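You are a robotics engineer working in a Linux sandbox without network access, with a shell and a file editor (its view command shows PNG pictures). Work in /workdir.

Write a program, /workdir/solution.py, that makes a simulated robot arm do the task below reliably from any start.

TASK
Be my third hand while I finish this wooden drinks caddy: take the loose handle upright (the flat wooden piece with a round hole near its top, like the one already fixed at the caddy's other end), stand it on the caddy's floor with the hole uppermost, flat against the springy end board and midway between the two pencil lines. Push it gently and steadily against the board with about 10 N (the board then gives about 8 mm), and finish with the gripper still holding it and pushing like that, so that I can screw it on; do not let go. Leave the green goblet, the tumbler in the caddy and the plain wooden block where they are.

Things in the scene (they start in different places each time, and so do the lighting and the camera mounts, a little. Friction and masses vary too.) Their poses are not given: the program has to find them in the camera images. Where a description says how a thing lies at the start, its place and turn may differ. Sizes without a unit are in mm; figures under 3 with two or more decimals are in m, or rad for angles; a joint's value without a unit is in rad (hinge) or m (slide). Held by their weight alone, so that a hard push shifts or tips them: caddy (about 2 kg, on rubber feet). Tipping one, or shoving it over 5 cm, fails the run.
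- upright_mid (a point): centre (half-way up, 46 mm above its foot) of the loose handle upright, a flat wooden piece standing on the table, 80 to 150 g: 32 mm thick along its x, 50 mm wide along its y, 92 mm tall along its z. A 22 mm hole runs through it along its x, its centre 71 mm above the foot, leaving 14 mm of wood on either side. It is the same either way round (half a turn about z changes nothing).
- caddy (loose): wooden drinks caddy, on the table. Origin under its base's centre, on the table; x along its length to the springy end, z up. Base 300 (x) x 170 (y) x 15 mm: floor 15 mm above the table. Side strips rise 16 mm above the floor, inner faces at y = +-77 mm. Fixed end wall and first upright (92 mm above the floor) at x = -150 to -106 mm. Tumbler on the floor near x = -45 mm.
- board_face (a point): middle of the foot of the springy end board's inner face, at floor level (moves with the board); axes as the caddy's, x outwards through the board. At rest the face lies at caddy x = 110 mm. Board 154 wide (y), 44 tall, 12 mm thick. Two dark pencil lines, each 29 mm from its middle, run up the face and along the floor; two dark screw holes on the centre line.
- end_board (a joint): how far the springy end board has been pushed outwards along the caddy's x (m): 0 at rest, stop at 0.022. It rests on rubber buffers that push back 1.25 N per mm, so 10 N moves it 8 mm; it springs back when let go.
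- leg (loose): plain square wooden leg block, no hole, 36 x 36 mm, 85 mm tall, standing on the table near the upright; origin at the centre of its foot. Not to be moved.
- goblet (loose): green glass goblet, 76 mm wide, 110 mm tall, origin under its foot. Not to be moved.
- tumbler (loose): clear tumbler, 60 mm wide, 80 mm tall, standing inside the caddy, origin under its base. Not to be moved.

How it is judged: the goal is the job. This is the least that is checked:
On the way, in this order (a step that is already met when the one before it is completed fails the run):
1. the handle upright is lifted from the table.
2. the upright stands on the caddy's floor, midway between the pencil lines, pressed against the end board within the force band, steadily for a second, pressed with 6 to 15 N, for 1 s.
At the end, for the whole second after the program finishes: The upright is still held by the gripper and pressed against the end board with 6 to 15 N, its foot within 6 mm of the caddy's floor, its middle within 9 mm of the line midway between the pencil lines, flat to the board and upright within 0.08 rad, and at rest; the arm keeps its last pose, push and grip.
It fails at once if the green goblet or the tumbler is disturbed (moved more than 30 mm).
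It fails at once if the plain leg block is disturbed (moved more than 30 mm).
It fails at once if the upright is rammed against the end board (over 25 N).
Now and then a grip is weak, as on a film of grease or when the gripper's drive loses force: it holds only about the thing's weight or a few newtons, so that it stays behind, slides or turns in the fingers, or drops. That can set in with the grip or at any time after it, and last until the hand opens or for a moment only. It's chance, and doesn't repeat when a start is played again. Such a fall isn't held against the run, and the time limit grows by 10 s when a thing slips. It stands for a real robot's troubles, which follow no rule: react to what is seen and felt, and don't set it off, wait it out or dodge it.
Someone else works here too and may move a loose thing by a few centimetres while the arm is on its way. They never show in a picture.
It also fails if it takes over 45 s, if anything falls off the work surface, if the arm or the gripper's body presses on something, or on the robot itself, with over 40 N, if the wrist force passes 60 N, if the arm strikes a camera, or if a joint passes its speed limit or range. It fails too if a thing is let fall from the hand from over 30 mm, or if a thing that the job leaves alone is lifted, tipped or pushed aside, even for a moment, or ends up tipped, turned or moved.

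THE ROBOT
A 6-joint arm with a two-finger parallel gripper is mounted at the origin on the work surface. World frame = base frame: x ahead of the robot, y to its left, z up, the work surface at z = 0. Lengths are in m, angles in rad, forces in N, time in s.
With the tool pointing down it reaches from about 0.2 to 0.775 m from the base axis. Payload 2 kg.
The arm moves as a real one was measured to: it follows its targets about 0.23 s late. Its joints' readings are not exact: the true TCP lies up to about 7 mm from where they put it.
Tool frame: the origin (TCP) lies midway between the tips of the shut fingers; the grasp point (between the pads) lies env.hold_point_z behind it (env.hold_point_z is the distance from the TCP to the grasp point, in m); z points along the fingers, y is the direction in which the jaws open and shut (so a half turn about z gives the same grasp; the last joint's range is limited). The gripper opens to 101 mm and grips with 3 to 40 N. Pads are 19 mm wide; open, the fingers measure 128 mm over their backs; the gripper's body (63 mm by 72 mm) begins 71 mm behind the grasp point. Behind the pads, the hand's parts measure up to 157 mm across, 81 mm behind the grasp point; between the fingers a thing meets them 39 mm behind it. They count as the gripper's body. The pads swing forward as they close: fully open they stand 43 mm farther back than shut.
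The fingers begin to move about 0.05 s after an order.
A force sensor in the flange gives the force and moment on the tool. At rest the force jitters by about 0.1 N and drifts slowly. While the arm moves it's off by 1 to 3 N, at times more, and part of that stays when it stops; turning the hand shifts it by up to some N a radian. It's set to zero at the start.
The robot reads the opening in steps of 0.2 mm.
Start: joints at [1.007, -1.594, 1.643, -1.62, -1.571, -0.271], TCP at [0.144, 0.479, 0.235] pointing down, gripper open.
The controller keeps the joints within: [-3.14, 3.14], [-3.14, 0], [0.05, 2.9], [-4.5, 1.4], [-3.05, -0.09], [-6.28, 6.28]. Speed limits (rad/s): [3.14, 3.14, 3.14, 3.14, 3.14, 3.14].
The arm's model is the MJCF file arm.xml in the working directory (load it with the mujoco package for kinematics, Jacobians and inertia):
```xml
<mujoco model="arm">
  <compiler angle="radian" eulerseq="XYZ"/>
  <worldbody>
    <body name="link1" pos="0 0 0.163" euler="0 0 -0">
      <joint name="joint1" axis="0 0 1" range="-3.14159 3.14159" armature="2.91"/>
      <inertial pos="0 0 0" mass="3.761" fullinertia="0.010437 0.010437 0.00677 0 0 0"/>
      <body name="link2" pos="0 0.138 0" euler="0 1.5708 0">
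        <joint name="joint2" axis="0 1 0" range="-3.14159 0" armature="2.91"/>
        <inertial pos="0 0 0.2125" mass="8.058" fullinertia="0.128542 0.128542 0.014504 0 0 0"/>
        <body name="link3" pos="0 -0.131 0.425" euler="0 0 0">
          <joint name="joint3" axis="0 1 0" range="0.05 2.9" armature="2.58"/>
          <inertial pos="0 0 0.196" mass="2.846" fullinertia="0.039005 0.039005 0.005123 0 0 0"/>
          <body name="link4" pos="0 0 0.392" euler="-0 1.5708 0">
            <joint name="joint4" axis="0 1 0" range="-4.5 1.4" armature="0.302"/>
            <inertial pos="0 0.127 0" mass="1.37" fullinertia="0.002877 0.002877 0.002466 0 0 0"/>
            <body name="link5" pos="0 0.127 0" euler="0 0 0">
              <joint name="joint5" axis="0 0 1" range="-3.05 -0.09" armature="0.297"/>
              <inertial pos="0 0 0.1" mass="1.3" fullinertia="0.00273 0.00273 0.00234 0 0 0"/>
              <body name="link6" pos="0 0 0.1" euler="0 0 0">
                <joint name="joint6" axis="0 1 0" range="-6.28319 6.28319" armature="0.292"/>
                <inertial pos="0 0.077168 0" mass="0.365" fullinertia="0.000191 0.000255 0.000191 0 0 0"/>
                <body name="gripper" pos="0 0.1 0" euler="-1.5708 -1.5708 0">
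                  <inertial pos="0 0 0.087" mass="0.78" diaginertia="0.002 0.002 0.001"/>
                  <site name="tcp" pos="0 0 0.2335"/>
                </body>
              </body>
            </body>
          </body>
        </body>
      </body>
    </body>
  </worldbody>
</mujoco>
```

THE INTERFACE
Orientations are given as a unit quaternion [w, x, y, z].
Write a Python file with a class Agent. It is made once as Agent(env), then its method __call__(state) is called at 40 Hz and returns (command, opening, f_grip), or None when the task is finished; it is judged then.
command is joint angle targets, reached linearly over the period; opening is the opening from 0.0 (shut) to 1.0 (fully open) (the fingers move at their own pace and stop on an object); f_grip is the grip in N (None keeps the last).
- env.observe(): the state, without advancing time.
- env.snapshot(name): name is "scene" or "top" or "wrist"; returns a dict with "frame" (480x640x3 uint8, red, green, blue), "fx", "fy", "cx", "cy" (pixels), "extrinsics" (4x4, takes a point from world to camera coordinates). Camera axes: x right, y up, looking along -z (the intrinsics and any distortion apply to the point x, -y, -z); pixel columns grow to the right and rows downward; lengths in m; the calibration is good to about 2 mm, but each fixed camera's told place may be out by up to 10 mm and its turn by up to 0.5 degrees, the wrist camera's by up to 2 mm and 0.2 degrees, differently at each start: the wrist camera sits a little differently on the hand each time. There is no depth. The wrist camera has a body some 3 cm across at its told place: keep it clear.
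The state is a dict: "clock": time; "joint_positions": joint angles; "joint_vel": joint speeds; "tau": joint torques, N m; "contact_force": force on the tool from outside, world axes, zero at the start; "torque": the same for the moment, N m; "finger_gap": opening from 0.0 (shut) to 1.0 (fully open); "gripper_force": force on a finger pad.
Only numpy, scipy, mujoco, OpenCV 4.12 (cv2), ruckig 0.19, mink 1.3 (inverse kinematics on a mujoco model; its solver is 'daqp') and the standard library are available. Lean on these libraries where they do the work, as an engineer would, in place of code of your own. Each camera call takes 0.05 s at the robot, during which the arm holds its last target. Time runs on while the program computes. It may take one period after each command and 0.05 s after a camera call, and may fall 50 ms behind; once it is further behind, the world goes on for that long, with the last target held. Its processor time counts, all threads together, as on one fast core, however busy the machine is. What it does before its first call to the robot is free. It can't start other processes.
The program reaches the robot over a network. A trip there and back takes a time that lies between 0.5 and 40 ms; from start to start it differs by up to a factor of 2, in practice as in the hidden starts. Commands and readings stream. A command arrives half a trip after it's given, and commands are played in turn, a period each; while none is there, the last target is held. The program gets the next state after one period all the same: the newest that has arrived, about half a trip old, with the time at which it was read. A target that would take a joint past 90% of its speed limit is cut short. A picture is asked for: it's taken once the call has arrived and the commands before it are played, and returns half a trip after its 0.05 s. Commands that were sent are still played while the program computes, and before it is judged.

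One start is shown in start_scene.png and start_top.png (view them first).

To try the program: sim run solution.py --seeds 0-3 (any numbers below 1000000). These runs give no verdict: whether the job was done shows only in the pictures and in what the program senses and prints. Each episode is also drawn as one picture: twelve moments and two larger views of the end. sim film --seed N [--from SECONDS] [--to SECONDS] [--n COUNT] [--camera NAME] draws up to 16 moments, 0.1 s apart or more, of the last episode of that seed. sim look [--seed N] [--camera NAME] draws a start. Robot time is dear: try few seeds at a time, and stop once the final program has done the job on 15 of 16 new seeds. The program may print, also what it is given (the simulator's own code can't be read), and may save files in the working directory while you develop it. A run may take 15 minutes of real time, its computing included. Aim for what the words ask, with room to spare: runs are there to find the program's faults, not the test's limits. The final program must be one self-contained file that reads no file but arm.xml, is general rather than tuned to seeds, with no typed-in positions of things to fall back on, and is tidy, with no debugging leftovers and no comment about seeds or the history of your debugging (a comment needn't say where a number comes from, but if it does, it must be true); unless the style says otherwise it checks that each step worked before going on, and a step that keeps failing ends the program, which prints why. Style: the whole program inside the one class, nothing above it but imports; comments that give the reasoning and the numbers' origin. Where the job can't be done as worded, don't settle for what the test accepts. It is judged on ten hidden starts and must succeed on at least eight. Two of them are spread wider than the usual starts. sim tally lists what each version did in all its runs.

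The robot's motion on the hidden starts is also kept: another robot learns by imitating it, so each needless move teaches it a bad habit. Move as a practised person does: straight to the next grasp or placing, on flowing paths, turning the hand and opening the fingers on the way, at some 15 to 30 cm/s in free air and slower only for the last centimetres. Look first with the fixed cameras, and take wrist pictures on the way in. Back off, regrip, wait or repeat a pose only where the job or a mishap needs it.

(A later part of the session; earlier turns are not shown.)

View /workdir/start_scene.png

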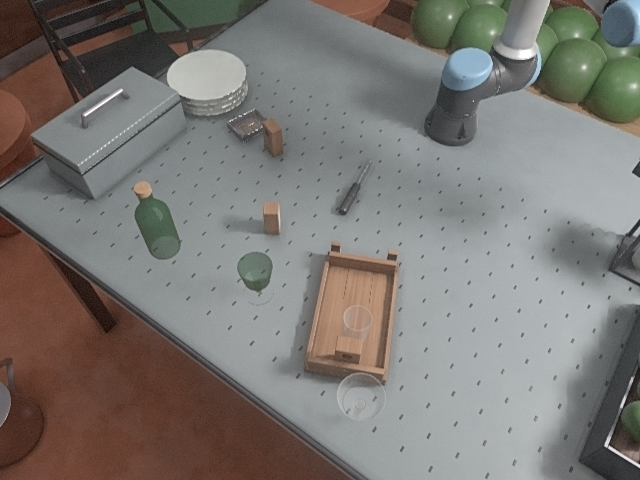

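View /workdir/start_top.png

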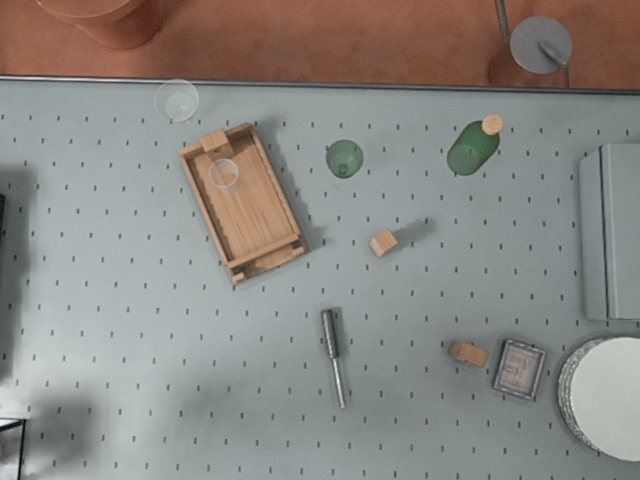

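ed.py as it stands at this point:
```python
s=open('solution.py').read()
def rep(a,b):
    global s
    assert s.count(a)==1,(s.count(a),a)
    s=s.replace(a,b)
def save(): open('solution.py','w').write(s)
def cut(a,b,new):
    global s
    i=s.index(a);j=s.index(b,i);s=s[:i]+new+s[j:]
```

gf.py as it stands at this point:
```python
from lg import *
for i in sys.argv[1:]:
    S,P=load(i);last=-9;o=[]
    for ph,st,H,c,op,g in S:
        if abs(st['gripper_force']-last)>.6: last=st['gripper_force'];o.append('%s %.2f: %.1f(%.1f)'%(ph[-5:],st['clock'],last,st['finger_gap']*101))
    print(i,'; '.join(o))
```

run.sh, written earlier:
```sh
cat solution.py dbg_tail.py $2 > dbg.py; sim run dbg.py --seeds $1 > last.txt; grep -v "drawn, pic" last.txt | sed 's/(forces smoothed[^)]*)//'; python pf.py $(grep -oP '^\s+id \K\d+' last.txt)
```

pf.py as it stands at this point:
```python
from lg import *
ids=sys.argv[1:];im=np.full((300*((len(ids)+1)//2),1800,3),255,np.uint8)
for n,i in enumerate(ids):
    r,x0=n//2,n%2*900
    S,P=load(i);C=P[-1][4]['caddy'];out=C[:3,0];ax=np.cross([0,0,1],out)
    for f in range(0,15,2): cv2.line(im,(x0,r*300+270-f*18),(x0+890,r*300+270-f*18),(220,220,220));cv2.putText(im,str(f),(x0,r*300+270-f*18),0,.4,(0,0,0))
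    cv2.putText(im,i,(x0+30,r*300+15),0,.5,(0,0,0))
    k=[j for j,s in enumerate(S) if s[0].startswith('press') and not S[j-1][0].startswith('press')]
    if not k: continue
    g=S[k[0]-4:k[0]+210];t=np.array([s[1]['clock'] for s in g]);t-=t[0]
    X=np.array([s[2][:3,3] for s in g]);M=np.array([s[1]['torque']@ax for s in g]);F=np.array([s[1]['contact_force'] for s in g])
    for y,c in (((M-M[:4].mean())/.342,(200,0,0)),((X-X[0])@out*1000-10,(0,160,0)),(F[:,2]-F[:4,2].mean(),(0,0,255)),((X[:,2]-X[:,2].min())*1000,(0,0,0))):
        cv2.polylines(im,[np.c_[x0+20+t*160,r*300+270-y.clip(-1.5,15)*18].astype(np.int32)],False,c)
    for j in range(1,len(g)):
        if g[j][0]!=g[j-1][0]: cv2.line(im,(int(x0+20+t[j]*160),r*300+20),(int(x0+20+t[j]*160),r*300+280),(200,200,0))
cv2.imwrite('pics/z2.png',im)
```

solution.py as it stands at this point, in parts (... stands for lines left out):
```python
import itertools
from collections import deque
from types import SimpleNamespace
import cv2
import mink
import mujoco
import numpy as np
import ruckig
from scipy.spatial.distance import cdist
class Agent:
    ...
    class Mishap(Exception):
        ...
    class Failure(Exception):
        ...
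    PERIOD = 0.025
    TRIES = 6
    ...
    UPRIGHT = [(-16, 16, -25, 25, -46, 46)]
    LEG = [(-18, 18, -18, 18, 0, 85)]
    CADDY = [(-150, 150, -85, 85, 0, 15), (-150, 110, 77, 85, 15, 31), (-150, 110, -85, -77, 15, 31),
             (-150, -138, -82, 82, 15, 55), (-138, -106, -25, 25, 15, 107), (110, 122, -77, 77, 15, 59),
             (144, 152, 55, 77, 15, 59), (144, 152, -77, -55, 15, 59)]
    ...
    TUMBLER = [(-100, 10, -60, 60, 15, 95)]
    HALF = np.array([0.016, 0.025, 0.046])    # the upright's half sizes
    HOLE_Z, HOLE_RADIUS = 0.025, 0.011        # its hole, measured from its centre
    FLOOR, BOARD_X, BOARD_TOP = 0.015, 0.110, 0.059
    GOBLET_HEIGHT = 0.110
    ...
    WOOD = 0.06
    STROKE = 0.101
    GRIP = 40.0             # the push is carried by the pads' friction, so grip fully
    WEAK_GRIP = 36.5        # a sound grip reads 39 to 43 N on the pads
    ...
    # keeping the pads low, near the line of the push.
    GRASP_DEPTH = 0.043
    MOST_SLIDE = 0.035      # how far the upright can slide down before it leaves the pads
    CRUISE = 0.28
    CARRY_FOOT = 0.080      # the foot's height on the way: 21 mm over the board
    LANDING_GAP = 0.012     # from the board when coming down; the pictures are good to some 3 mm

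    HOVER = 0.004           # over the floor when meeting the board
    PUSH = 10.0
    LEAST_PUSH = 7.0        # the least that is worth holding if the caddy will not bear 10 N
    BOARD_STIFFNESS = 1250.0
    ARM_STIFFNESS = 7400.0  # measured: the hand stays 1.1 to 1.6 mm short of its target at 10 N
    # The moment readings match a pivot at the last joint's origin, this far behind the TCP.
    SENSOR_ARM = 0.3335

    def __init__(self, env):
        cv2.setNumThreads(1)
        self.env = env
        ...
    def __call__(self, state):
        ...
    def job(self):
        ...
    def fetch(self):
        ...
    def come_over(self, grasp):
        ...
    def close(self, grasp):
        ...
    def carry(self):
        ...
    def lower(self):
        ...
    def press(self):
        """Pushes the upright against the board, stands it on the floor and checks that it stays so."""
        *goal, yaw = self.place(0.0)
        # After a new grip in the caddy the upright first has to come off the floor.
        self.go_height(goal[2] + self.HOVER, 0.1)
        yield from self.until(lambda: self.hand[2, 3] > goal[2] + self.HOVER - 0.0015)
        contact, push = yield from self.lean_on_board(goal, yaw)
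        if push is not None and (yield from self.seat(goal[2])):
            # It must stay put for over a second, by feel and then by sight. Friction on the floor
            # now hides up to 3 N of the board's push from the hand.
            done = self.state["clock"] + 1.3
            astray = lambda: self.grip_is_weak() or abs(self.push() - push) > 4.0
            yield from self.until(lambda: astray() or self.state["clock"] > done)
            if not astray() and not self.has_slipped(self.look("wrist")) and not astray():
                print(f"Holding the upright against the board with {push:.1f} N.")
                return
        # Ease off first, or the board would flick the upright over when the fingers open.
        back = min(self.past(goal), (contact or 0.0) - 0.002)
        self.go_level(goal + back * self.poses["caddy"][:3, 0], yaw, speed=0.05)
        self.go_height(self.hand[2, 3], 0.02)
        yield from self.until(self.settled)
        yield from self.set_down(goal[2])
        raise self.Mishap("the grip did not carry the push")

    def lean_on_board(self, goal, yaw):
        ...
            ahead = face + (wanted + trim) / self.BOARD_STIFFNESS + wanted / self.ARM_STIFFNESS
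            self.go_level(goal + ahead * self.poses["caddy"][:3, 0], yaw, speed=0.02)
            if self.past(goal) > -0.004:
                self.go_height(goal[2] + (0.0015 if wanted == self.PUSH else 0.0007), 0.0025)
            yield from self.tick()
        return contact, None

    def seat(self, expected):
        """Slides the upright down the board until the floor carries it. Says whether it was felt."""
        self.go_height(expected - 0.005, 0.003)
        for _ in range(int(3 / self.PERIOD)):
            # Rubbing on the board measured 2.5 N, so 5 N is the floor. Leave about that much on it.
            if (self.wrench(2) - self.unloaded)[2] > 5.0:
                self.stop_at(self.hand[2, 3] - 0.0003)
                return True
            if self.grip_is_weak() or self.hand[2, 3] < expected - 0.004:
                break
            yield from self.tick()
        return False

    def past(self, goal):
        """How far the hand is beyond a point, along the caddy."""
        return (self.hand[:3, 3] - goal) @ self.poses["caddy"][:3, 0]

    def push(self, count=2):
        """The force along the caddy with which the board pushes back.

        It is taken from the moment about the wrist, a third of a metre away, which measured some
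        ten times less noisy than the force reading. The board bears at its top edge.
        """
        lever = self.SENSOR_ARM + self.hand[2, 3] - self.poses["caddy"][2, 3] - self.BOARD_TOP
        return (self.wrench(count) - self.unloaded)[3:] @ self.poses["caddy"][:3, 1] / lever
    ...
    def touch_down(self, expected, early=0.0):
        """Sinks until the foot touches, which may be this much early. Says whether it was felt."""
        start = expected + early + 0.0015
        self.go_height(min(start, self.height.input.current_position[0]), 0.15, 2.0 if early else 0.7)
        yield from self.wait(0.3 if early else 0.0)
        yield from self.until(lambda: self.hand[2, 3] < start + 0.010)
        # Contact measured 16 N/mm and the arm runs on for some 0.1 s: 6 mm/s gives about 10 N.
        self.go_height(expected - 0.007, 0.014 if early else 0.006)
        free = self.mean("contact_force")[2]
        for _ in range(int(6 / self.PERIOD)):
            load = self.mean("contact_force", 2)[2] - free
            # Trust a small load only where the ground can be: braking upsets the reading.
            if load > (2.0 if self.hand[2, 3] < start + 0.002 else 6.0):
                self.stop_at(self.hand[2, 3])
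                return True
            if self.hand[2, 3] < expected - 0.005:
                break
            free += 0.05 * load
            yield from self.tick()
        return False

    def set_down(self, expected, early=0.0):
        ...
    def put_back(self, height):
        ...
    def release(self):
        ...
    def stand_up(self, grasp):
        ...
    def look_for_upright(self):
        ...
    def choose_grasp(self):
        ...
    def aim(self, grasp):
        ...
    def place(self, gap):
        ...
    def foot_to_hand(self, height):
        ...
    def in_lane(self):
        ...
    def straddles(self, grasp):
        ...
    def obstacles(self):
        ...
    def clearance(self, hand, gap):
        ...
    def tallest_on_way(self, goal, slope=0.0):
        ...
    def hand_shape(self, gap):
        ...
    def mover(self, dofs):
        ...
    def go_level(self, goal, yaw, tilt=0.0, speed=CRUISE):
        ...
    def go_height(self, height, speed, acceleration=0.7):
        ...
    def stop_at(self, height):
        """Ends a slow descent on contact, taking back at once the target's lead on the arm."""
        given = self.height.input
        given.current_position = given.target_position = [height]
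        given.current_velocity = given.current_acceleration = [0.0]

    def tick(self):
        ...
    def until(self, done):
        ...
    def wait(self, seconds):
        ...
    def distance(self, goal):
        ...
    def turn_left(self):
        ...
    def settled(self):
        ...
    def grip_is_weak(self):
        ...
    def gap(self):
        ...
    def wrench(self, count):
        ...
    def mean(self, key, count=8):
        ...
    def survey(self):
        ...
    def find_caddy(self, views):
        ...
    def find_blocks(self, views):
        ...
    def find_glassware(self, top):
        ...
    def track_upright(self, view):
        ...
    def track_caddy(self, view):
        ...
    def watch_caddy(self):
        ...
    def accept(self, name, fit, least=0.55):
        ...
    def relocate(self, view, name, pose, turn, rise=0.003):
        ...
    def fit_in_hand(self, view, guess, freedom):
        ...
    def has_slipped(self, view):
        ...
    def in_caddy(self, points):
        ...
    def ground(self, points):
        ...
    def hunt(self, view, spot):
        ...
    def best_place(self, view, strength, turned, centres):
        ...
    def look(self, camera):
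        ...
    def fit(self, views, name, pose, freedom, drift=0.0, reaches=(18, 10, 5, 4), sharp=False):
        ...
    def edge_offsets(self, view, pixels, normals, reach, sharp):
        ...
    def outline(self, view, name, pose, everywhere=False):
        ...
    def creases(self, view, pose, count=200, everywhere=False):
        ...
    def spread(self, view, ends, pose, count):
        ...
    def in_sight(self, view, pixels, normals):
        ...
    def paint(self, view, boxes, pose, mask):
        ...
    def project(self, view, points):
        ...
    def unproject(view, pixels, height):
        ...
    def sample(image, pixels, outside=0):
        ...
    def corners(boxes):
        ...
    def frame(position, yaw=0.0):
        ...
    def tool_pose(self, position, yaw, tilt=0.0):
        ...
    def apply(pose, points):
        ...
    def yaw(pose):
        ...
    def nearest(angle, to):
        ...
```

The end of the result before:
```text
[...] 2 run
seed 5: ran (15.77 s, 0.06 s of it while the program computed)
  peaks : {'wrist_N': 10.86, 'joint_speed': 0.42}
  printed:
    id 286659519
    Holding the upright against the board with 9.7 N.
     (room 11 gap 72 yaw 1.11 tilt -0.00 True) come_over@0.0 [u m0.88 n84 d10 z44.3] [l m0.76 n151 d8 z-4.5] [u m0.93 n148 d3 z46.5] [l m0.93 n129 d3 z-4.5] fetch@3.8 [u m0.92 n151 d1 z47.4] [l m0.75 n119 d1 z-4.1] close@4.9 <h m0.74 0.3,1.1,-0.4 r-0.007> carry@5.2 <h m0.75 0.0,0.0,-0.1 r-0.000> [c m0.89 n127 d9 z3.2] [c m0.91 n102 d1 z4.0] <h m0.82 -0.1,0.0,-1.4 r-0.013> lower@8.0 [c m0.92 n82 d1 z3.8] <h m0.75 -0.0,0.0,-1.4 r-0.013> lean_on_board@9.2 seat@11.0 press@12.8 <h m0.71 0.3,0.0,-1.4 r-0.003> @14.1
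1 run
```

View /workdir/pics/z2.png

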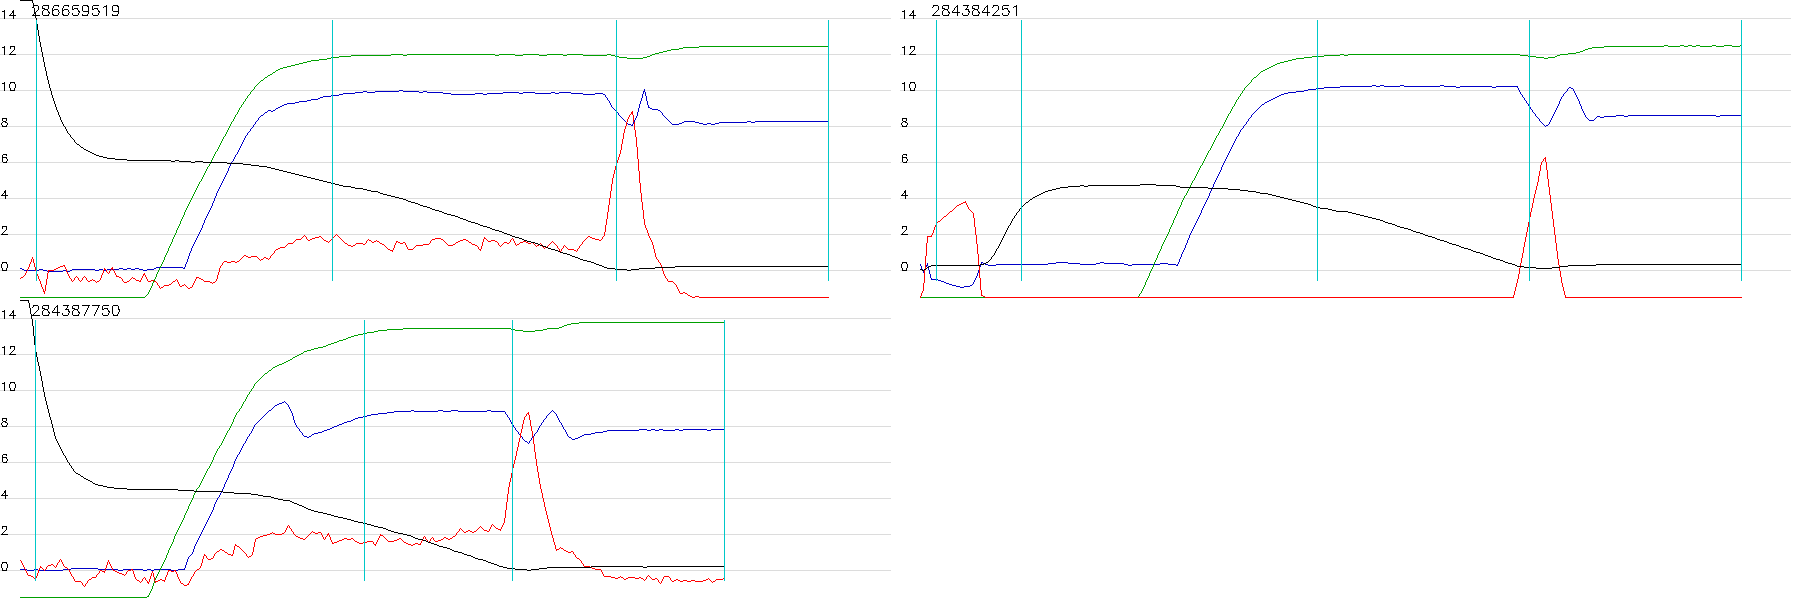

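```bash
cd /workdir; python - <<'E'
from ed import *
cut('    def seat(self','    def past(','''    def seat(self, expected):
        """Slides the upright down the board until the floor carries it. Says whether it was felt."""
        load = lambda: (self.wrench(2) - self.unloaded)[2]
        astray = lambda: self.grip_is_weak() or self.hand[2, 3] < expected - 0.004
        speed = 0.004
        self.go_height(expected - 0.006, speed)
        # Rubbing on the board measured about 2.5 N; twice that is the floor.
        yield from self.until(lambda: load() > 5.0 or astray())
        if astray():
            return False
        self.stop_at(self.height.input.current_position[0] + speed * self.LAG)
        # Keep some weight on it, or the caddy may yet slide. The first moments are the arm's run-on.
        yield from self.wait(0.25)
        for _ in range(round(0.6 / self.PERIOD)):
            excess = np.clip(load() - self.BEAR_DOWN, -5.0, 5.0)
            self.stop_at(self.height.input.current_position[0] + 2.0 * excess / self.FLOOR_STIFFNESS * self.PERIOD)
            yield from self.tick()
        return True

''')
rep('''    BOARD_STIFFNESS = 1250.0
''','''    BEAR_DOWN = 7.0
    BOARD_STIFFNESS = 1250.0
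    FLOOR_STIFFNESS = 16000.0   # measured by pressing the upright on the caddy's floor
''')
rep("# Contact measured 16 N/mm and the arm runs on for some 0.1 s: 6 mm/s gives about 10 N.","# The arm runs on for some 0.1 s after contact, which at 6 mm/s makes about 10 N.")
rep('''    TRIES = 6
''','''    LAG = 0.23
    TRIES = 6
''')
rep('self.state["clock"] + 1.3','self.state["clock"] + 0.7')
rep('''            # It must stay put for over a second, by feel and then by sight. Friction on the floor
            # now hides up to 3 N of the board's push from the hand.''','''            # With the seating this makes a second and a half in which it must stay put, by feel and
            # then by sight. Friction on the floor now hides some of the board's push from the hand.''')
rep("HOVER = 0.004 ","HOVER = 0.0035")
rep('''        """Ends a slow descent on contact, taking back at once the target's lead on the arm."""''','''        """Sets the height outright: on contact, the target's lead must be taken back at once."""''')
save()
E
sh run.sh 9; sh run.sh 12-16 ; python pf.py $(ls -t data/run_* | head -6 | grep -oP '\d+')
```

View /workdir/pics/z2.png

```text
seed 9: ran (15.28 s, 0.13 s of it while the program computed)
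  peaks : {'wrist_N': 11.95, 'joint_speed': 0.23}; upsets: ['upright was moved 22 mm at 3.7 s']
  printed:
    id 291233357
    The caddy gives way; pushing with 8.8 N instead.
    Holding the upright against the board with 8.6 N.
     (room 36 gap 72 yaw 0.10 tilt 0.00 True) come_over@0.0 [u m0.84 n151 d35 z48.4] (room 50 gap 72 yaw 0.12 tilt 0.00 True) [u m0.94 n142 d2 z49.5] fetch@4.2 [u m0.93 n151 d1 z49.8] close@5.2 <h m0.74 0.4,1.4,-1.0 r0.003> carry@5.5 <h m0.72 -0.1,0.0,-0.1 r-0.004> [c m0.81 n126 d14 z2.0] [c m0.93 n97 d2 z5.4] <h m0.75 -0.3,-0.0,-0.2 r-0.004> lower@8.0 [c m0.91 n87 d1 z4.8] <h m0.68 -0.4,-0.0,-0.0 r-0.003> lean_on_board@9.2 seat@11.3 press@12.9 <h m0.70 -0.2,0.0,-0.1 r-0.002> @13.6
1 run
seed 12: ran (14.44 s)
  peaks : {'wrist_N': 11.65, 'joint_speed': 0.59}
  printed:
    id 293275064
    Holding the upright against the board with 9.7 N.
     (room 50 gap 72 yaw 1.74 tilt -0.00 True) come_over@0.0 [u m0.97 n47 d11 z46.3] [u m0.93 n151 d2 z48.2] fetch@3.3 [u m0.91 n151 d1 z49.0] close@4.4 <h m0.80 0.8,0.4,-2.3 r-0.013> carry@4.7 <h m0.80 0.0,0.0,-0.3 r-0.007> [c m0.86 n97 d10 z6.1] [c m0.89 n101 d2 z6.5] <h m0.81 -0.0,-0.0,0.1 r0.008> lower@7.2 [c m0.92 n81 d1 z6.3] <h m0.72 0.1,0.0,-0.0 r0.003> lean_on_board@8.4 seat@10.2 press@12.1 <h m0.77 0.3,0.0,0.2 r0.019> @12.8
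seed 13: ran (14.67 s, 0.07 s of it while the program computed)
  peaks : {'wrist_N': 11.03, 'joint_speed': 0.3}; upsets: ['upright was moved 32 mm at 2.5 s']
  printed:
    id 293250867
    The caddy gives way; pushing with 8.5 N instead.
    Holding the upright against the board with 8.2 N.
     (room 50 gap 72 yaw -0.89 tilt 0.00 True) come_over@0.0 [u m0.86 n151 d36 z48.0] (room 50 gap 72 yaw -0.86 tilt 0.00 True) [u m0.75 n151 d2 z50.1] fetch@3.4 [u m0.87 n151 d0 z50.2] close@4.5 <h m0.79 -0.1,1.6,0.3 r0.006> carry@4.8 <h m0.80 0.2,0.0,0.1 r0.007> [c m0.85 n98 d7 z-1.7] [c m0.88 n98 d5 z5.6] <h m0.74 0.6,0.0,-0.4 r-0.004> lower@7.3 [c m0.91 n85 d1 z6.1] <h m0.73 0.5,0.0,-0.2 r-0.004> lean_on_board@8.5 seat@10.5 press@12.3 <h m0.73 0.7,0.0,-0.3 r0.002> @13.1
seed 14: ran (14.65 s, 0.08 s of it while the program computed)
  peaks : {'wrist_N': 12.27, 'joint_speed': 0.3}
  printed:
    id 293241668
    Holding the upright against the board with 9.7 N.
     (room 50 gap 72 yaw 0.14 tilt -0.00 True) come_over@0.0 [u m0.93 n151 d15 z48.3] [u m0.95 n151 d1 z49.1] fetch@3.5 [u m0.94 n151 d0 z48.9] close@4.6 <h m0.82 0.7,1.0,-1.2 r-0.004> carry@4.9 <h m0.83 -0.0,0.0,-0.2 r-0.005> [c m0.85 n108 d15 z4.2] [c m0.89 n97 d1 z5.5] <h m0.79 0.3,0.0,0.0 r0.007> lower@7.5 [c m0.92 n84 d2 z5.5] <h m0.76 -0.2,0.0,-0.1 r-0.007> lean_on_board@8.7 seat@10.4 press@12.3 <h m0.74 0.0,0.0,-0.0 r-0.001> @13.0
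seed 15: ran (13.83 s, 0.11 s of it while the program computed)
  peaks : {'wrist_N': 11.38, 'joint_speed': 0.33}
  printed:
    id 293241669
    The caddy gives way; pushing with 8.2 N instead.
    Holding the upright against the board with 7.9 N.
     (room 27 gap 72 yaw 0.16 tilt 0.00 True) come_over@0.0 [u m0.79 n151 d13 z46.1] [l m0.84 n104 d17 z0.4] [u m0.91 n151 d3 z49.8] [l m0.78 n151 d4 z-3.0] fetch@3.5 [u m0.96 n151 d3 z48.3] [l m0.86 n151 d3 z-2.3] close@4.7 <h m0.73 1.1,-1.0,-3.2 r-0.009> carry@5.0 <h m0.74 0.2,0.0,-0.3 r-0.002> [c m0.85 n124 d13 z8.7] [c m0.90 n97 d0 z7.4] <h m0.72 0.5,-0.0,-0.5 r0.001> lower@7.0 [c m0.93 n83 d1 z4.8] <h m0.72 0.2,0.0,-0.4 r-0.003> lean_on_board@8.3 seat@10.2 press@11.5 <h m0.74 0.6,0.0,-0.5 r0.006> @12.2
seed 16: ran (14.55 s, 0.07 s of it while the program computed)
  peaks : {'wrist_N': 11.73, 'joint_speed': 0.37}; upsets: ['upright was moved 20 mm at 2.7 s']
  printed:
    id 295081085
    Holding the upright against the board with 9.7 N.
     (room 38 gap 72 yaw 0.61 tilt -0.00 True) come_over@0.0 [u m0.94 n151 d31 z48.7] [l m0.97 n107 d17 z-0.1] (room 26 gap 72 yaw 0.60 tilt 0.00 True) [u m0.95 n151 d2 z49.6] [l m0.96 n151 d3 z-2.4] fetch@3.6 [u m0.93 n151 d0 z50.0] [l m0.95 n151 d1 z-1.8] close@4.7 <h m0.85 0.5,0.2,-0.9 r0.004> carry@5.0 <h m0.85 0.0,0.0,0.0 r0.001> [c m0.84 n119 d11 z4.1] [c m0.90 n96 d1 z6.4] <h m0.70 0.3,0.0,-0.4 r-0.013> lower@7.1 [c m0.92 n82 d1 z6.4] <h m0.67 0.3,0.0,-0.3 r-0.013> lean_on_board@8.3 seat@10.1 press@12.2 <h m0.67 0.5,0.0,-0.3 r-0.006> @12.9
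5 run
```

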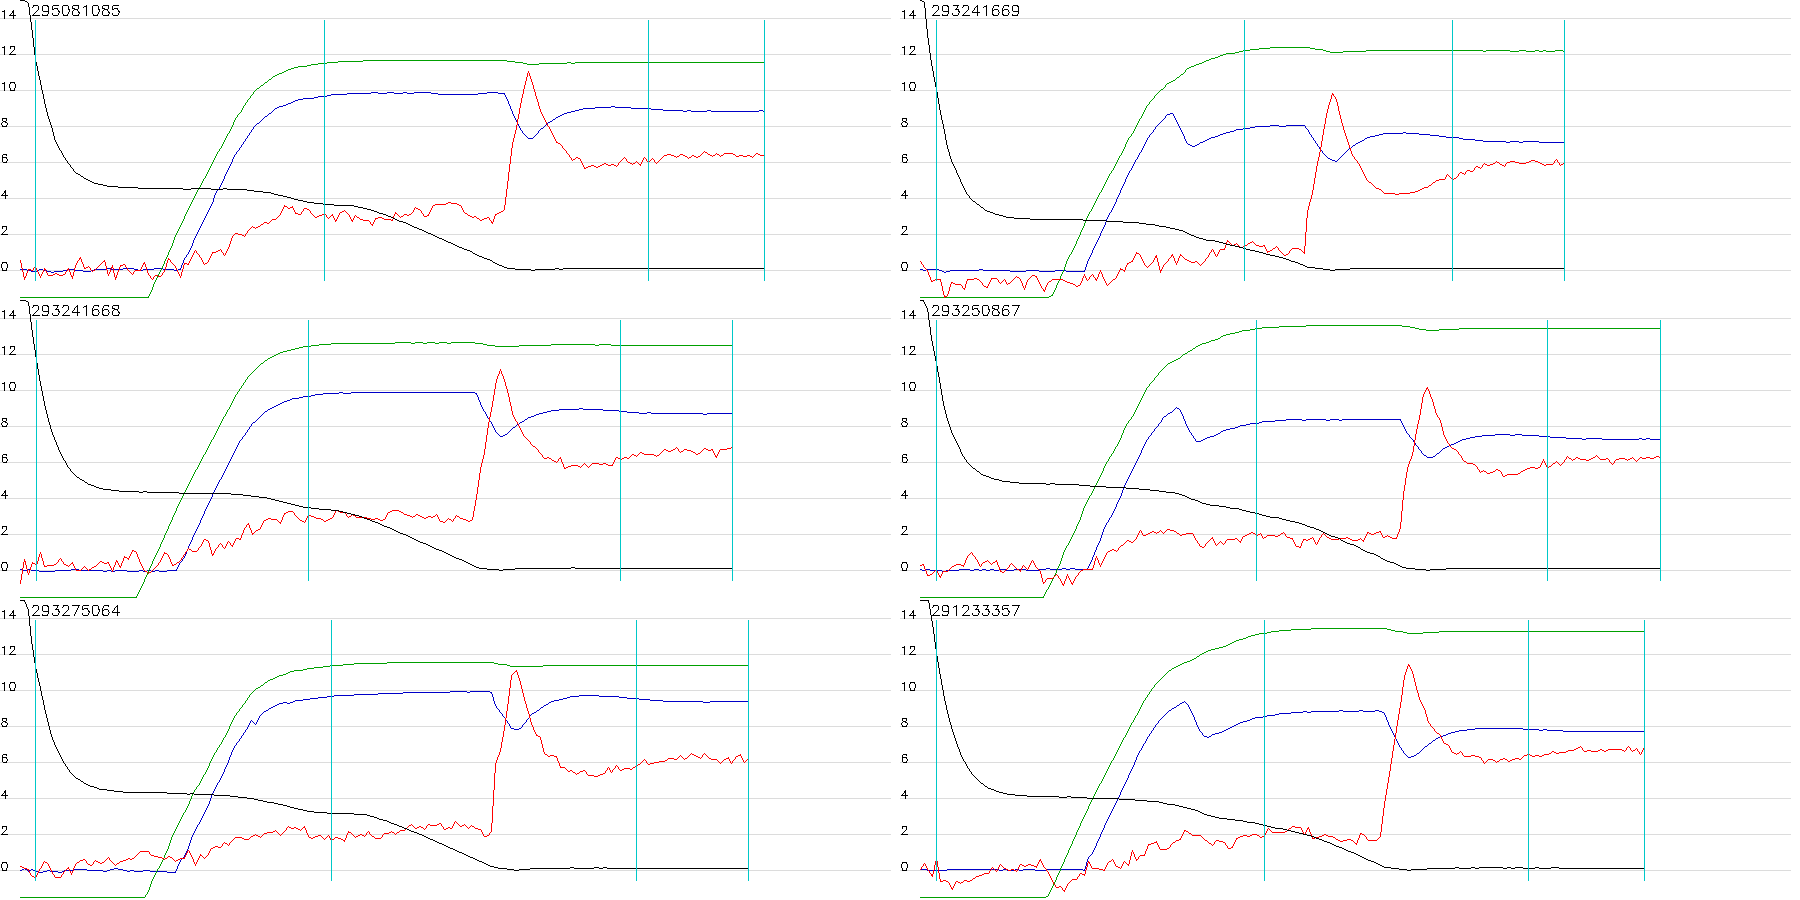

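```bash
cd /workdir; cp solution.py v1.py; python - <<'E'
from ed import *
cut("        # Keep some weight on it, or","    def past(",'''        yield from self.wait(0.25)
        return True

    def bear_down(self, load, seconds, creep=lambda: 0.0):
        """Brings the weight put on the floor to a load, while creeping along the caddy at some speed."""
        for _ in range(round(seconds / self.PERIOD)):
            # The error is taken out in half a second, twice the arm's lag.
            excess = (self.wrench(2) - self.unloaded)[2] - load
            self.stop_at(self.height.input.current_position[0] + 2.0 * excess / self.FLOOR_STIFFNESS * self.PERIOD)
            *goal, yaw, _ = self.level.input.target_position
            self.go_level(goal + creep() * self.PERIOD * self.poses["caddy"][:2, 0], yaw, speed=0.02)
            if self.grip_is_weak():
                return
            yield from self.tick()

    def top_up(self, push, mark):
        """Makes up a push that the caddy would not bear, and returns what it has come to.

        The upright's foot slips on the floor (friction measured near 0.2) sooner than the caddy does
        on the table (0.4), so each newton of weight allows 0.2 N more push. With the floor's friction
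        in the force reading, the push is now judged by how far the board has given since the mark.
        """
        board = lambda: push + self.past(mark) * self.BOARD_STIFFNESS
        yield from self.bear_down(self.BEAR_HARD, 0.7)
        yield from self.bear_down(self.BEAR_HARD, 1.6, lambda: 2.0 * (self.PUSH - board()) / self.BOARD_STIFFNESS)
        return board()

''')
rep('''        if push is not None and (yield from self.seat(goal[2])):
''','''        mark = self.hand[:3, 3].copy()
        if push is not None and (yield from self.seat(goal[2])):
            # Keep some weight on it, or the caddy may yet slide.
            if push > 0.9 * self.PUSH:
                yield from self.bear_down(self.BEAR_DOWN, 0.6)
            else:
                push = yield from self.top_up(push, mark)
''')
rep("abs(self.push() - push) > 4.0","abs(self.push() - push) > 5.0")
rep("    BEAR_DOWN = 7.0\n","    BEAR_DOWN, BEAR_HARD = 7.0, 20.0\n")
save()
E
sed -i 's/k\[0\]+210/k[0]+300/; s/t\*160/t*120/; s/t\[j\]\*160/t[j]*120/; s/(F\[:,2\]-F\[:4,2\].mean(),/((F[:,2]-F[:4,2].mean())\/2,/' pf.py
sh run.sh 9; sh run.sh 13; sh run.sh 15 ; python pf.py $(ls -t data/run_* | head -3 | grep -oP '\d+')
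```

View /workdir/pics/z2.png

```text
seed 9: ran (18.35 s, 0.07 s of it while the program computed)
  peaks : {'wrist_N': 21.35, 'joint_speed': 0.23}; upsets: ['upright was moved 22 mm at 3.6 s']
  printed:
    id 301353081
    6.5 s: the grip went weak at the lift; taking it up again.
    The caddy gives way; pushing with 8.8 N instead.
    Holding the upright against the board with 9.7 N.
     (room 36 gap 72 yaw 0.10 tilt 0.00 True) come_over@0.0 [u m0.86 n151 d35 z48.4] (room 50 gap 72 yaw 0.12 tilt 0.00 True) [u m0.94 n142 d2 z49.6] fetch@4.1 [u m0.94 n151 d1 z49.8] close@5.1 <h m0.74 0.4,1.4,-1.1 r0.003> carry@5.5 put_back@5.6 release@5.9 [u m0.92 n129 d1 z50.1] (room 50 gap 72 yaw 0.11 tilt 0.00 True) close@6.5 <h m0.74 0.6,1.4,-0.8 r0.003> carry@6.9 <h m0.74 -0.1,0.0,0.0 r-0.004> [c m0.81 n126 d14 z1.8] [c m0.91 n98 d2 z5.4] <h m0.77 -0.4,-0.0,0.1 r-0.006> lower@9.4 [c m0.90 n85 d1 z4.8] <h m0.69 -0.4,-0.0,0.2 r-0.004> lean_on_board@10.6 seat@12.7 bear_down@13.7 press@16.0 <h m0.70 0.1,0.0,-0.1 r0.005> @16.7
1 run
seed 13: ran (16.37 s, 0.06 s of it while the program computed)
  peaks : {'wrist_N': 21.32, 'joint_speed': 0.3}; upsets: ['upright was moved 32 mm at 2.5 s']
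  printed:
    id 303560259
    The caddy gives way; pushing with 8.5 N instead.
    Holding the upright against the board with 9.8 N.
     (room 50 gap 72 yaw -0.89 tilt 0.00 True) come_over@0.0 [u m0.85 n151 d36 z48.0] (room 50 gap 72 yaw -0.86 tilt 0.00 True) [u m0.73 n151 d2 z50.2] fetch@3.4 [u m0.86 n151 d0 z50.2] close@4.5 <h m0.80 -0.0,1.6,0.2 r0.007> carry@4.8 <h m0.80 0.2,0.0,0.1 r0.007> [c m0.84 n100 d7 z-1.6] [c m0.88 n98 d5 z5.6] <h m0.75 0.6,0.0,-0.3 r-0.004> lower@7.3 [c m0.90 n84 d1 z6.0] <h m0.72 0.5,0.0,-0.2 r-0.004> lean_on_board@8.5 seat@10.5 bear_down@11.7 press@14.0 <h m0.72 0.8,0.0,-0.3 r0.005> @14.8
1 run
seed 15: ran (15.54 s, 0.07 s of it while the program computed)
  peaks : {'wrist_N': 22.38, 'joint_speed': 0.3}
  printed:
    id 305254468
    The caddy gives way; pushing with 8.2 N instead.
    Holding the upright against the board with 9.9 N.
     (room 27 gap 72 yaw 0.16 tilt 0.00 True) come_over@0.0 [u m0.78 n151 d13 z46.4] [l m0.84 n104 d17 z0.3] [u m0.92 n151 d3 z49.9] [l m0.78 n151 d4 z-2.9] fetch@3.5 [u m0.95 n151 d3 z48.2] [l m0.86 n151 d3 z-2.3] close@4.6 <h m0.74 1.0,-1.1,-3.2 r-0.008> carry@5.0 <h m0.73 0.1,0.0,-0.2 r-0.003> [c m0.83 n122 d14 z9.0] [c m0.92 n95 d1 z7.3] <h m0.72 0.4,-0.0,-0.5 r0.000> lower@7.0 [c m0.93 n83 d0 z4.8] <h m0.72 0.3,0.0,-0.4 r-0.003> lean_on_board@8.2 seat@10.2 bear_down@10.9 press@13.2 <h m0.72 0.7,0.0,-0.5 r0.007> @13.9
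1 run
```

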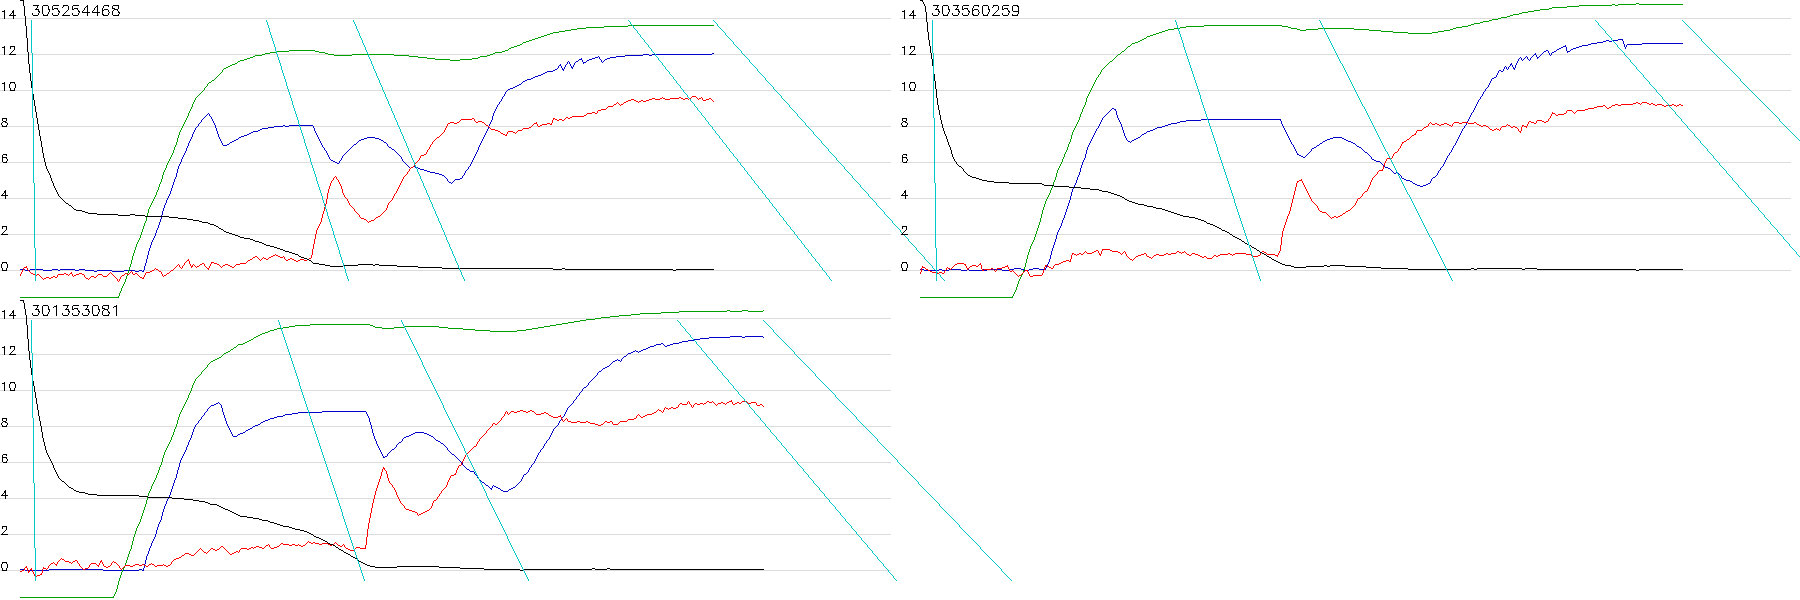

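```bash
cd /workdir; python - <<'E'
from ed import *
rep("abs(self.push() - push) > 5.0","self.push() < push - 4.0")
save()
E
sed -i 's/(int(x0+20+t\[j\]\*160),r\*300+280)/(int(x0+20+t[j]*120),r*300+280)/' pf.py
python gf.py 284384251 301353081 266464018 251387497 248653866
cat >> dbg_tail.py <<'E'
    def hunt(s,v,spot):
        t=_t.process_time();r=_Base.hunt(s,v,spot);s._line+=f" HUNT {_t.process_time()-t:.2f}s "+('none' if r is None else f"{r[:3,3].round(3)} z-axis {r[:3,2].round(2)}");return r
E
cat > inj_flat.py <<'E'
_B2=Agent
class Agent(_B2):
    done=False; SIGN=1; AXIS_A=False
    def clearance(s,h,g):
        r=_B2.clearance(s,h,g)
        return 0.001 if s.AXIS_A and not s.done and g>.058 else r
    def fetch(s):
        g=yield from _B2.fetch(s)
        if not s.done:
            s.done=True;x,y,yaw,_=s.level.input.current_position
            s.go_height(s.hand[2,3]+.006,.1);s.go_level([x,y],yaw,.75*s.SIGN);yield from s.wait(1.4)
            s.held=None;s.opening=.75;yield from s.wait(.6);s.poses['upright']=None
            raise s.Mishap('STAGED topple')
        return g
E
(cat inj_flat.py; echo "Agent.AXIS_A=True; Agent.SIGN=-1") > inj_side.py
cat > inj_drop.py <<'E'
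_B2=Agent
class Agent(_B2):
    stage=0; WHEN=lambda s: s._ph=='carry' and 0.15<s.distance(s.level.input.target_position)<.22
    def __call__(s,st):
        r=_B2.__call__(s,st)
        if r is None: return r
        if s.stage==0 and s.WHEN(): s.stage=1;s.t1=st['clock']
        if s.stage==1:
            if st['clock']>s.t1+.25: s.stage=2
            return r[0],.535,r[2]
        return r
E
(cat inj_drop.py; echo "Agent.WHEN=lambda s: s._ph=='lower' and s.hand[2,3]<.098") > inj_caddy.py
sh run.sh 17 inj_flat.py;  sh run.sh 18 inj_side.py; sh run.sh 19 inj_drop.py; sh run.sh 20 inj_caddy.py
```

```text
284384251 _over 0.00: 0.0(100.9); close 4.74: 1.1(51.1); close 4.77: 39.6(49.5); carry 5.73: 27.0(49.7); carry 5.76: 14.5(49.9); carry 5.78: 10.0(50.0); carry 5.81: 9.2(50.0); carry 5.86: 8.5(50.0); carry 5.88: 50.7(49.2); lease 10.96: 52.1(49.2); lease 11.03: 53.1(49.2); lease 11.06: 0.0(50.6); close 12.20: 0.9(51.1); close 12.22: 39.4(49.5); press 16.03: 40.0(49.5)
301353081 _over 0.00: 0.0(100.9); close 5.42: 42.9(49.4); _back 5.63: 27.0(49.7); _back 5.66: 15.6(49.9); _back 5.68: 12.4(49.9); _back 5.71: 11.5(49.9); _back 5.83: 10.9(49.9); lease 6.12: 0.1(51.1); close 6.81: 1.2(50.8); close 6.83: 41.8(49.4); close 6.86: 42.6(49.4); carry 7.19: 41.9(49.4); /seat 13.47: 42.6(49.4); _down 14.38: 43.2(49.4)
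266464018 _over 0.00: 0.0(100.9); close 4.74: 1.1(51.1); close 4.77: 39.6(49.5); _back 4.97: 15.5(49.9); _back 5.00: 8.3(50.0); _back 5.03: 6.5(50.0); _back 5.08: 5.8(50.0); lease 5.46: 0.0(51.3); close 6.17: 39.9(49.5); carry 6.33: 40.6(49.5); carry 6.53: 39.7(49.5); /seat 12.37: 40.3(49.5); press 12.49: 41.0(49.5); press 12.79: 40.4(49.5); lease 13.42: 0.0(50.8); close 14.13: 39.6(49.5); board 14.29: 40.6(49.5); board 14.52: 39.6(49.5); /seat 16.42: 40.2(49.5); press 16.52: 40.9(49.5); press 16.64: 41.5(49.5); press 16.79: 40.7(49.5); lease 17.49: 0.0(50.8); close 18.21: 39.4(49.5); board 18.37: 40.5(49.5); board 18.59: 39.4(49.5); board 19.32: 40.0(49.5); press 20.69: 40.8(49.5); press 20.82: 41.4(49.5); press 21.02: 40.7(49.5); lease 21.69: 0.0(50.8); close 22.66: 0.9(51.1); close 22.68: 39.4(49.5); _down 22.89: 21.1(49.7); _down 22.92: 8.8(50.0); _down 22.94: 4.3(50.0); _down 22.97: 3.0(50.0); _down 23.07: 2.4(50.0); lease 24.74: 0.0(51.1)
251387497 _over 0.00: 0.0(100.9); close 5.08: 28.0(49.7); close 5.11: 42.4(49.4); _back 5.29: 21.8(49.7); _back 5.32: 10.2(50.0); _back 5.34: 7.7(50.0); _back 5.37: 6.8(50.0); lease 5.78: 0.0(51.1); close 6.49: 41.2(49.4); press 11.00: 42.0(49.4); press 11.22: 41.4(49.4)
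248653866 _over 0.00: 0.0(100.9); close 5.28: 42.2(49.4); _back 5.49: 21.1(49.9); _back 5.52: 12.2(49.9); _back 5.54: 10.2(50.0); _back 5.57: 9.3(50.0); _back 5.77: 8.7(50.0); lease 5.97: 0.0(52.0); close 6.65: 1.0(50.8); close 6.67: 41.6(49.4); press 10.72: 42.4(49.4); press 10.95: 41.8(49.4)
seed 17: ran (30.4 s, 0.1 s of it while the program computed)
  peaks : {'wrist_N': 12.29, 'joint_speed': 0.4}
  printed:
    id 310610974
    7.4 s: STAGED topple; taking it up again.
    Holding the upright against the board with 9.7 N.
     (room 50 gap 72 yaw 1.07 tilt -0.00 True) come_over@0.0 [u m0.97 n58 d16 z46.8] [u m0.91 n145 d3 z48.4] fetch@3.9 [u m0.89 n151 d1 z49.0] close@5.0 <h m0.77 -0.0,0.1,-1.4 r-0.010> fetch@5.3 look_for_upright@7.4 HUNT 0.17s [ 0.355 -0.373  0.02 ] z-axis [-0.4  -0.92  0.  ] (room 50 gap 72 yaw 1.16 tilt 0.79 False) come_over@9.6 [u m0.98 n151 d1 z19.9] [u m0.98 n151 d0 z19.8] fetch@10.9 [u m0.75 n142 d2 z17.0] close@12.2 <h m0.76 0.2,0.2,-1.7 r-0.004> stand_up@12.6 touch_down@15.3 TOUCH+3.6 release@16.2 [u m0.82 n140 d0 z50.6] stand_up@16.7 (room 50 gap 72 yaw 1.13 tilt -0.00 True) come_over@17.5 [u m0.86 n151 d1 z49.3] [u m0.92 n151 d1 z48.5] fetch@18.7 [u m0.88 n151 d0 z48.9] close@19.9 <h m0.78 0.1,0.1,-1.6 r-0.009> carry@20.3 <h m0.79 -0.1,0.0,-0.1 r-0.005> [c m0.86 n118 d13 z4.2] [c m0.86 n99 d0 z5.5] <h m0.84 0.3,0.0,0.1 r0.007> lower@23.1 [c m0.92 n82 d1 z5.6] <h m0.81 0.0,0.0,0.1 r-0.000> lean_on_board@24.3 seat@26.1 bear_down@27.5 press@28.1 <h m0.76 0.5,0.0,0.1 r0.012> @28.8
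1 run
seed 18: stopped at 12.28 s: the arm or the gripper's body pressed on something with over 40 N (gripper body on upright_c8) (12.28 s, 0.12 s of it while the program computed)
  peaks : {'wrist_N': 25.92, 'joint_speed': 0.32}; upsets: ['upright was moved 35 mm at 3.1 s']
  printed:
    id 313664753
    7.2 s: STAGED topple; taking it up again.
1 run
seed 19: stopped at 18.72 s: the arm or the gripper's body pressed on something with over 40 N (gripper body on upright_c11) (18.72 s, 0.71 s of it while the program computed)
  peaks : {'wrist_N': 58.65, 'joint_speed': 0.89}
  printed:
    id 315828314
    7.4 s: the upright slipped out of the fingers; taking it up again.
    13.3 s: the fingers closed to 38 mm; taking it up again.
1 run
seed 20: ran (22.55 s, 0.07 s of it while the program computed)
  peaks : {'wrist_N': 15.52, 'joint_speed': 0.28}; upsets: ['upright was moved 26 mm at 3.1 s']
  printed:
    id 319464704
    11.9 s: the upright slipped on the way; taking it up again.
    15.3 s: the grip did not carry the push; taking it up again.
    Holding the upright against the board with 9.7 N.
     (room 23 gap 72 yaw 0.21 tilt -0.00 True) come_over@0.0 [u m0.83 n151 d20 z47.0] [l m0.77 n151 d3 z-4.7] (room 10 gap 66 yaw 0.20 tilt 0.00 True) [u m0.93 n151 d2 z49.6] [l m0.91 n151 d1 z-3.3] fetch@3.8 [u m0.93 n151 d1 z49.1] [l m0.86 n120 d1 z-1.3] close@5.0 <h m0.81 1.4,0.7,-1.9 r-0.007> carry@5.3 <h m0.83 -0.1,0.0,-0.2 r-0.006> [c m0.81 n115 d6 z0.6] [c m0.90 n96 d3 z5.3] <h m0.81 -0.1,0.0,4.3 r-0.013> touch_down@8.1 TOUCH+4.8 release@11.4 [u m0.82 n186 d0 z66.1] (room 21 gap 72 yaw 0.02 tilt -0.00 True) fetch@11.9 close@12.3 <h m0.82 0.3,0.8,-0.3 r-0.003> press@12.6 touch_down@13.1 TOUCH-5.1 release@14.8 [u m0.79 n171 d0 z66.0] (room 21 gap 72 yaw 0.02 tilt -0.00 True) fetch@15.3 close@15.9 <h m0.79 0.2,0.8,-0.5 r-0.003> press@16.2 lean_on_board@16.7 seat@18.4 bear_down@19.6 press@20.2 <h m0.80 0.2,-0.0,-0.1 r0.003> @20.9
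1 run
```

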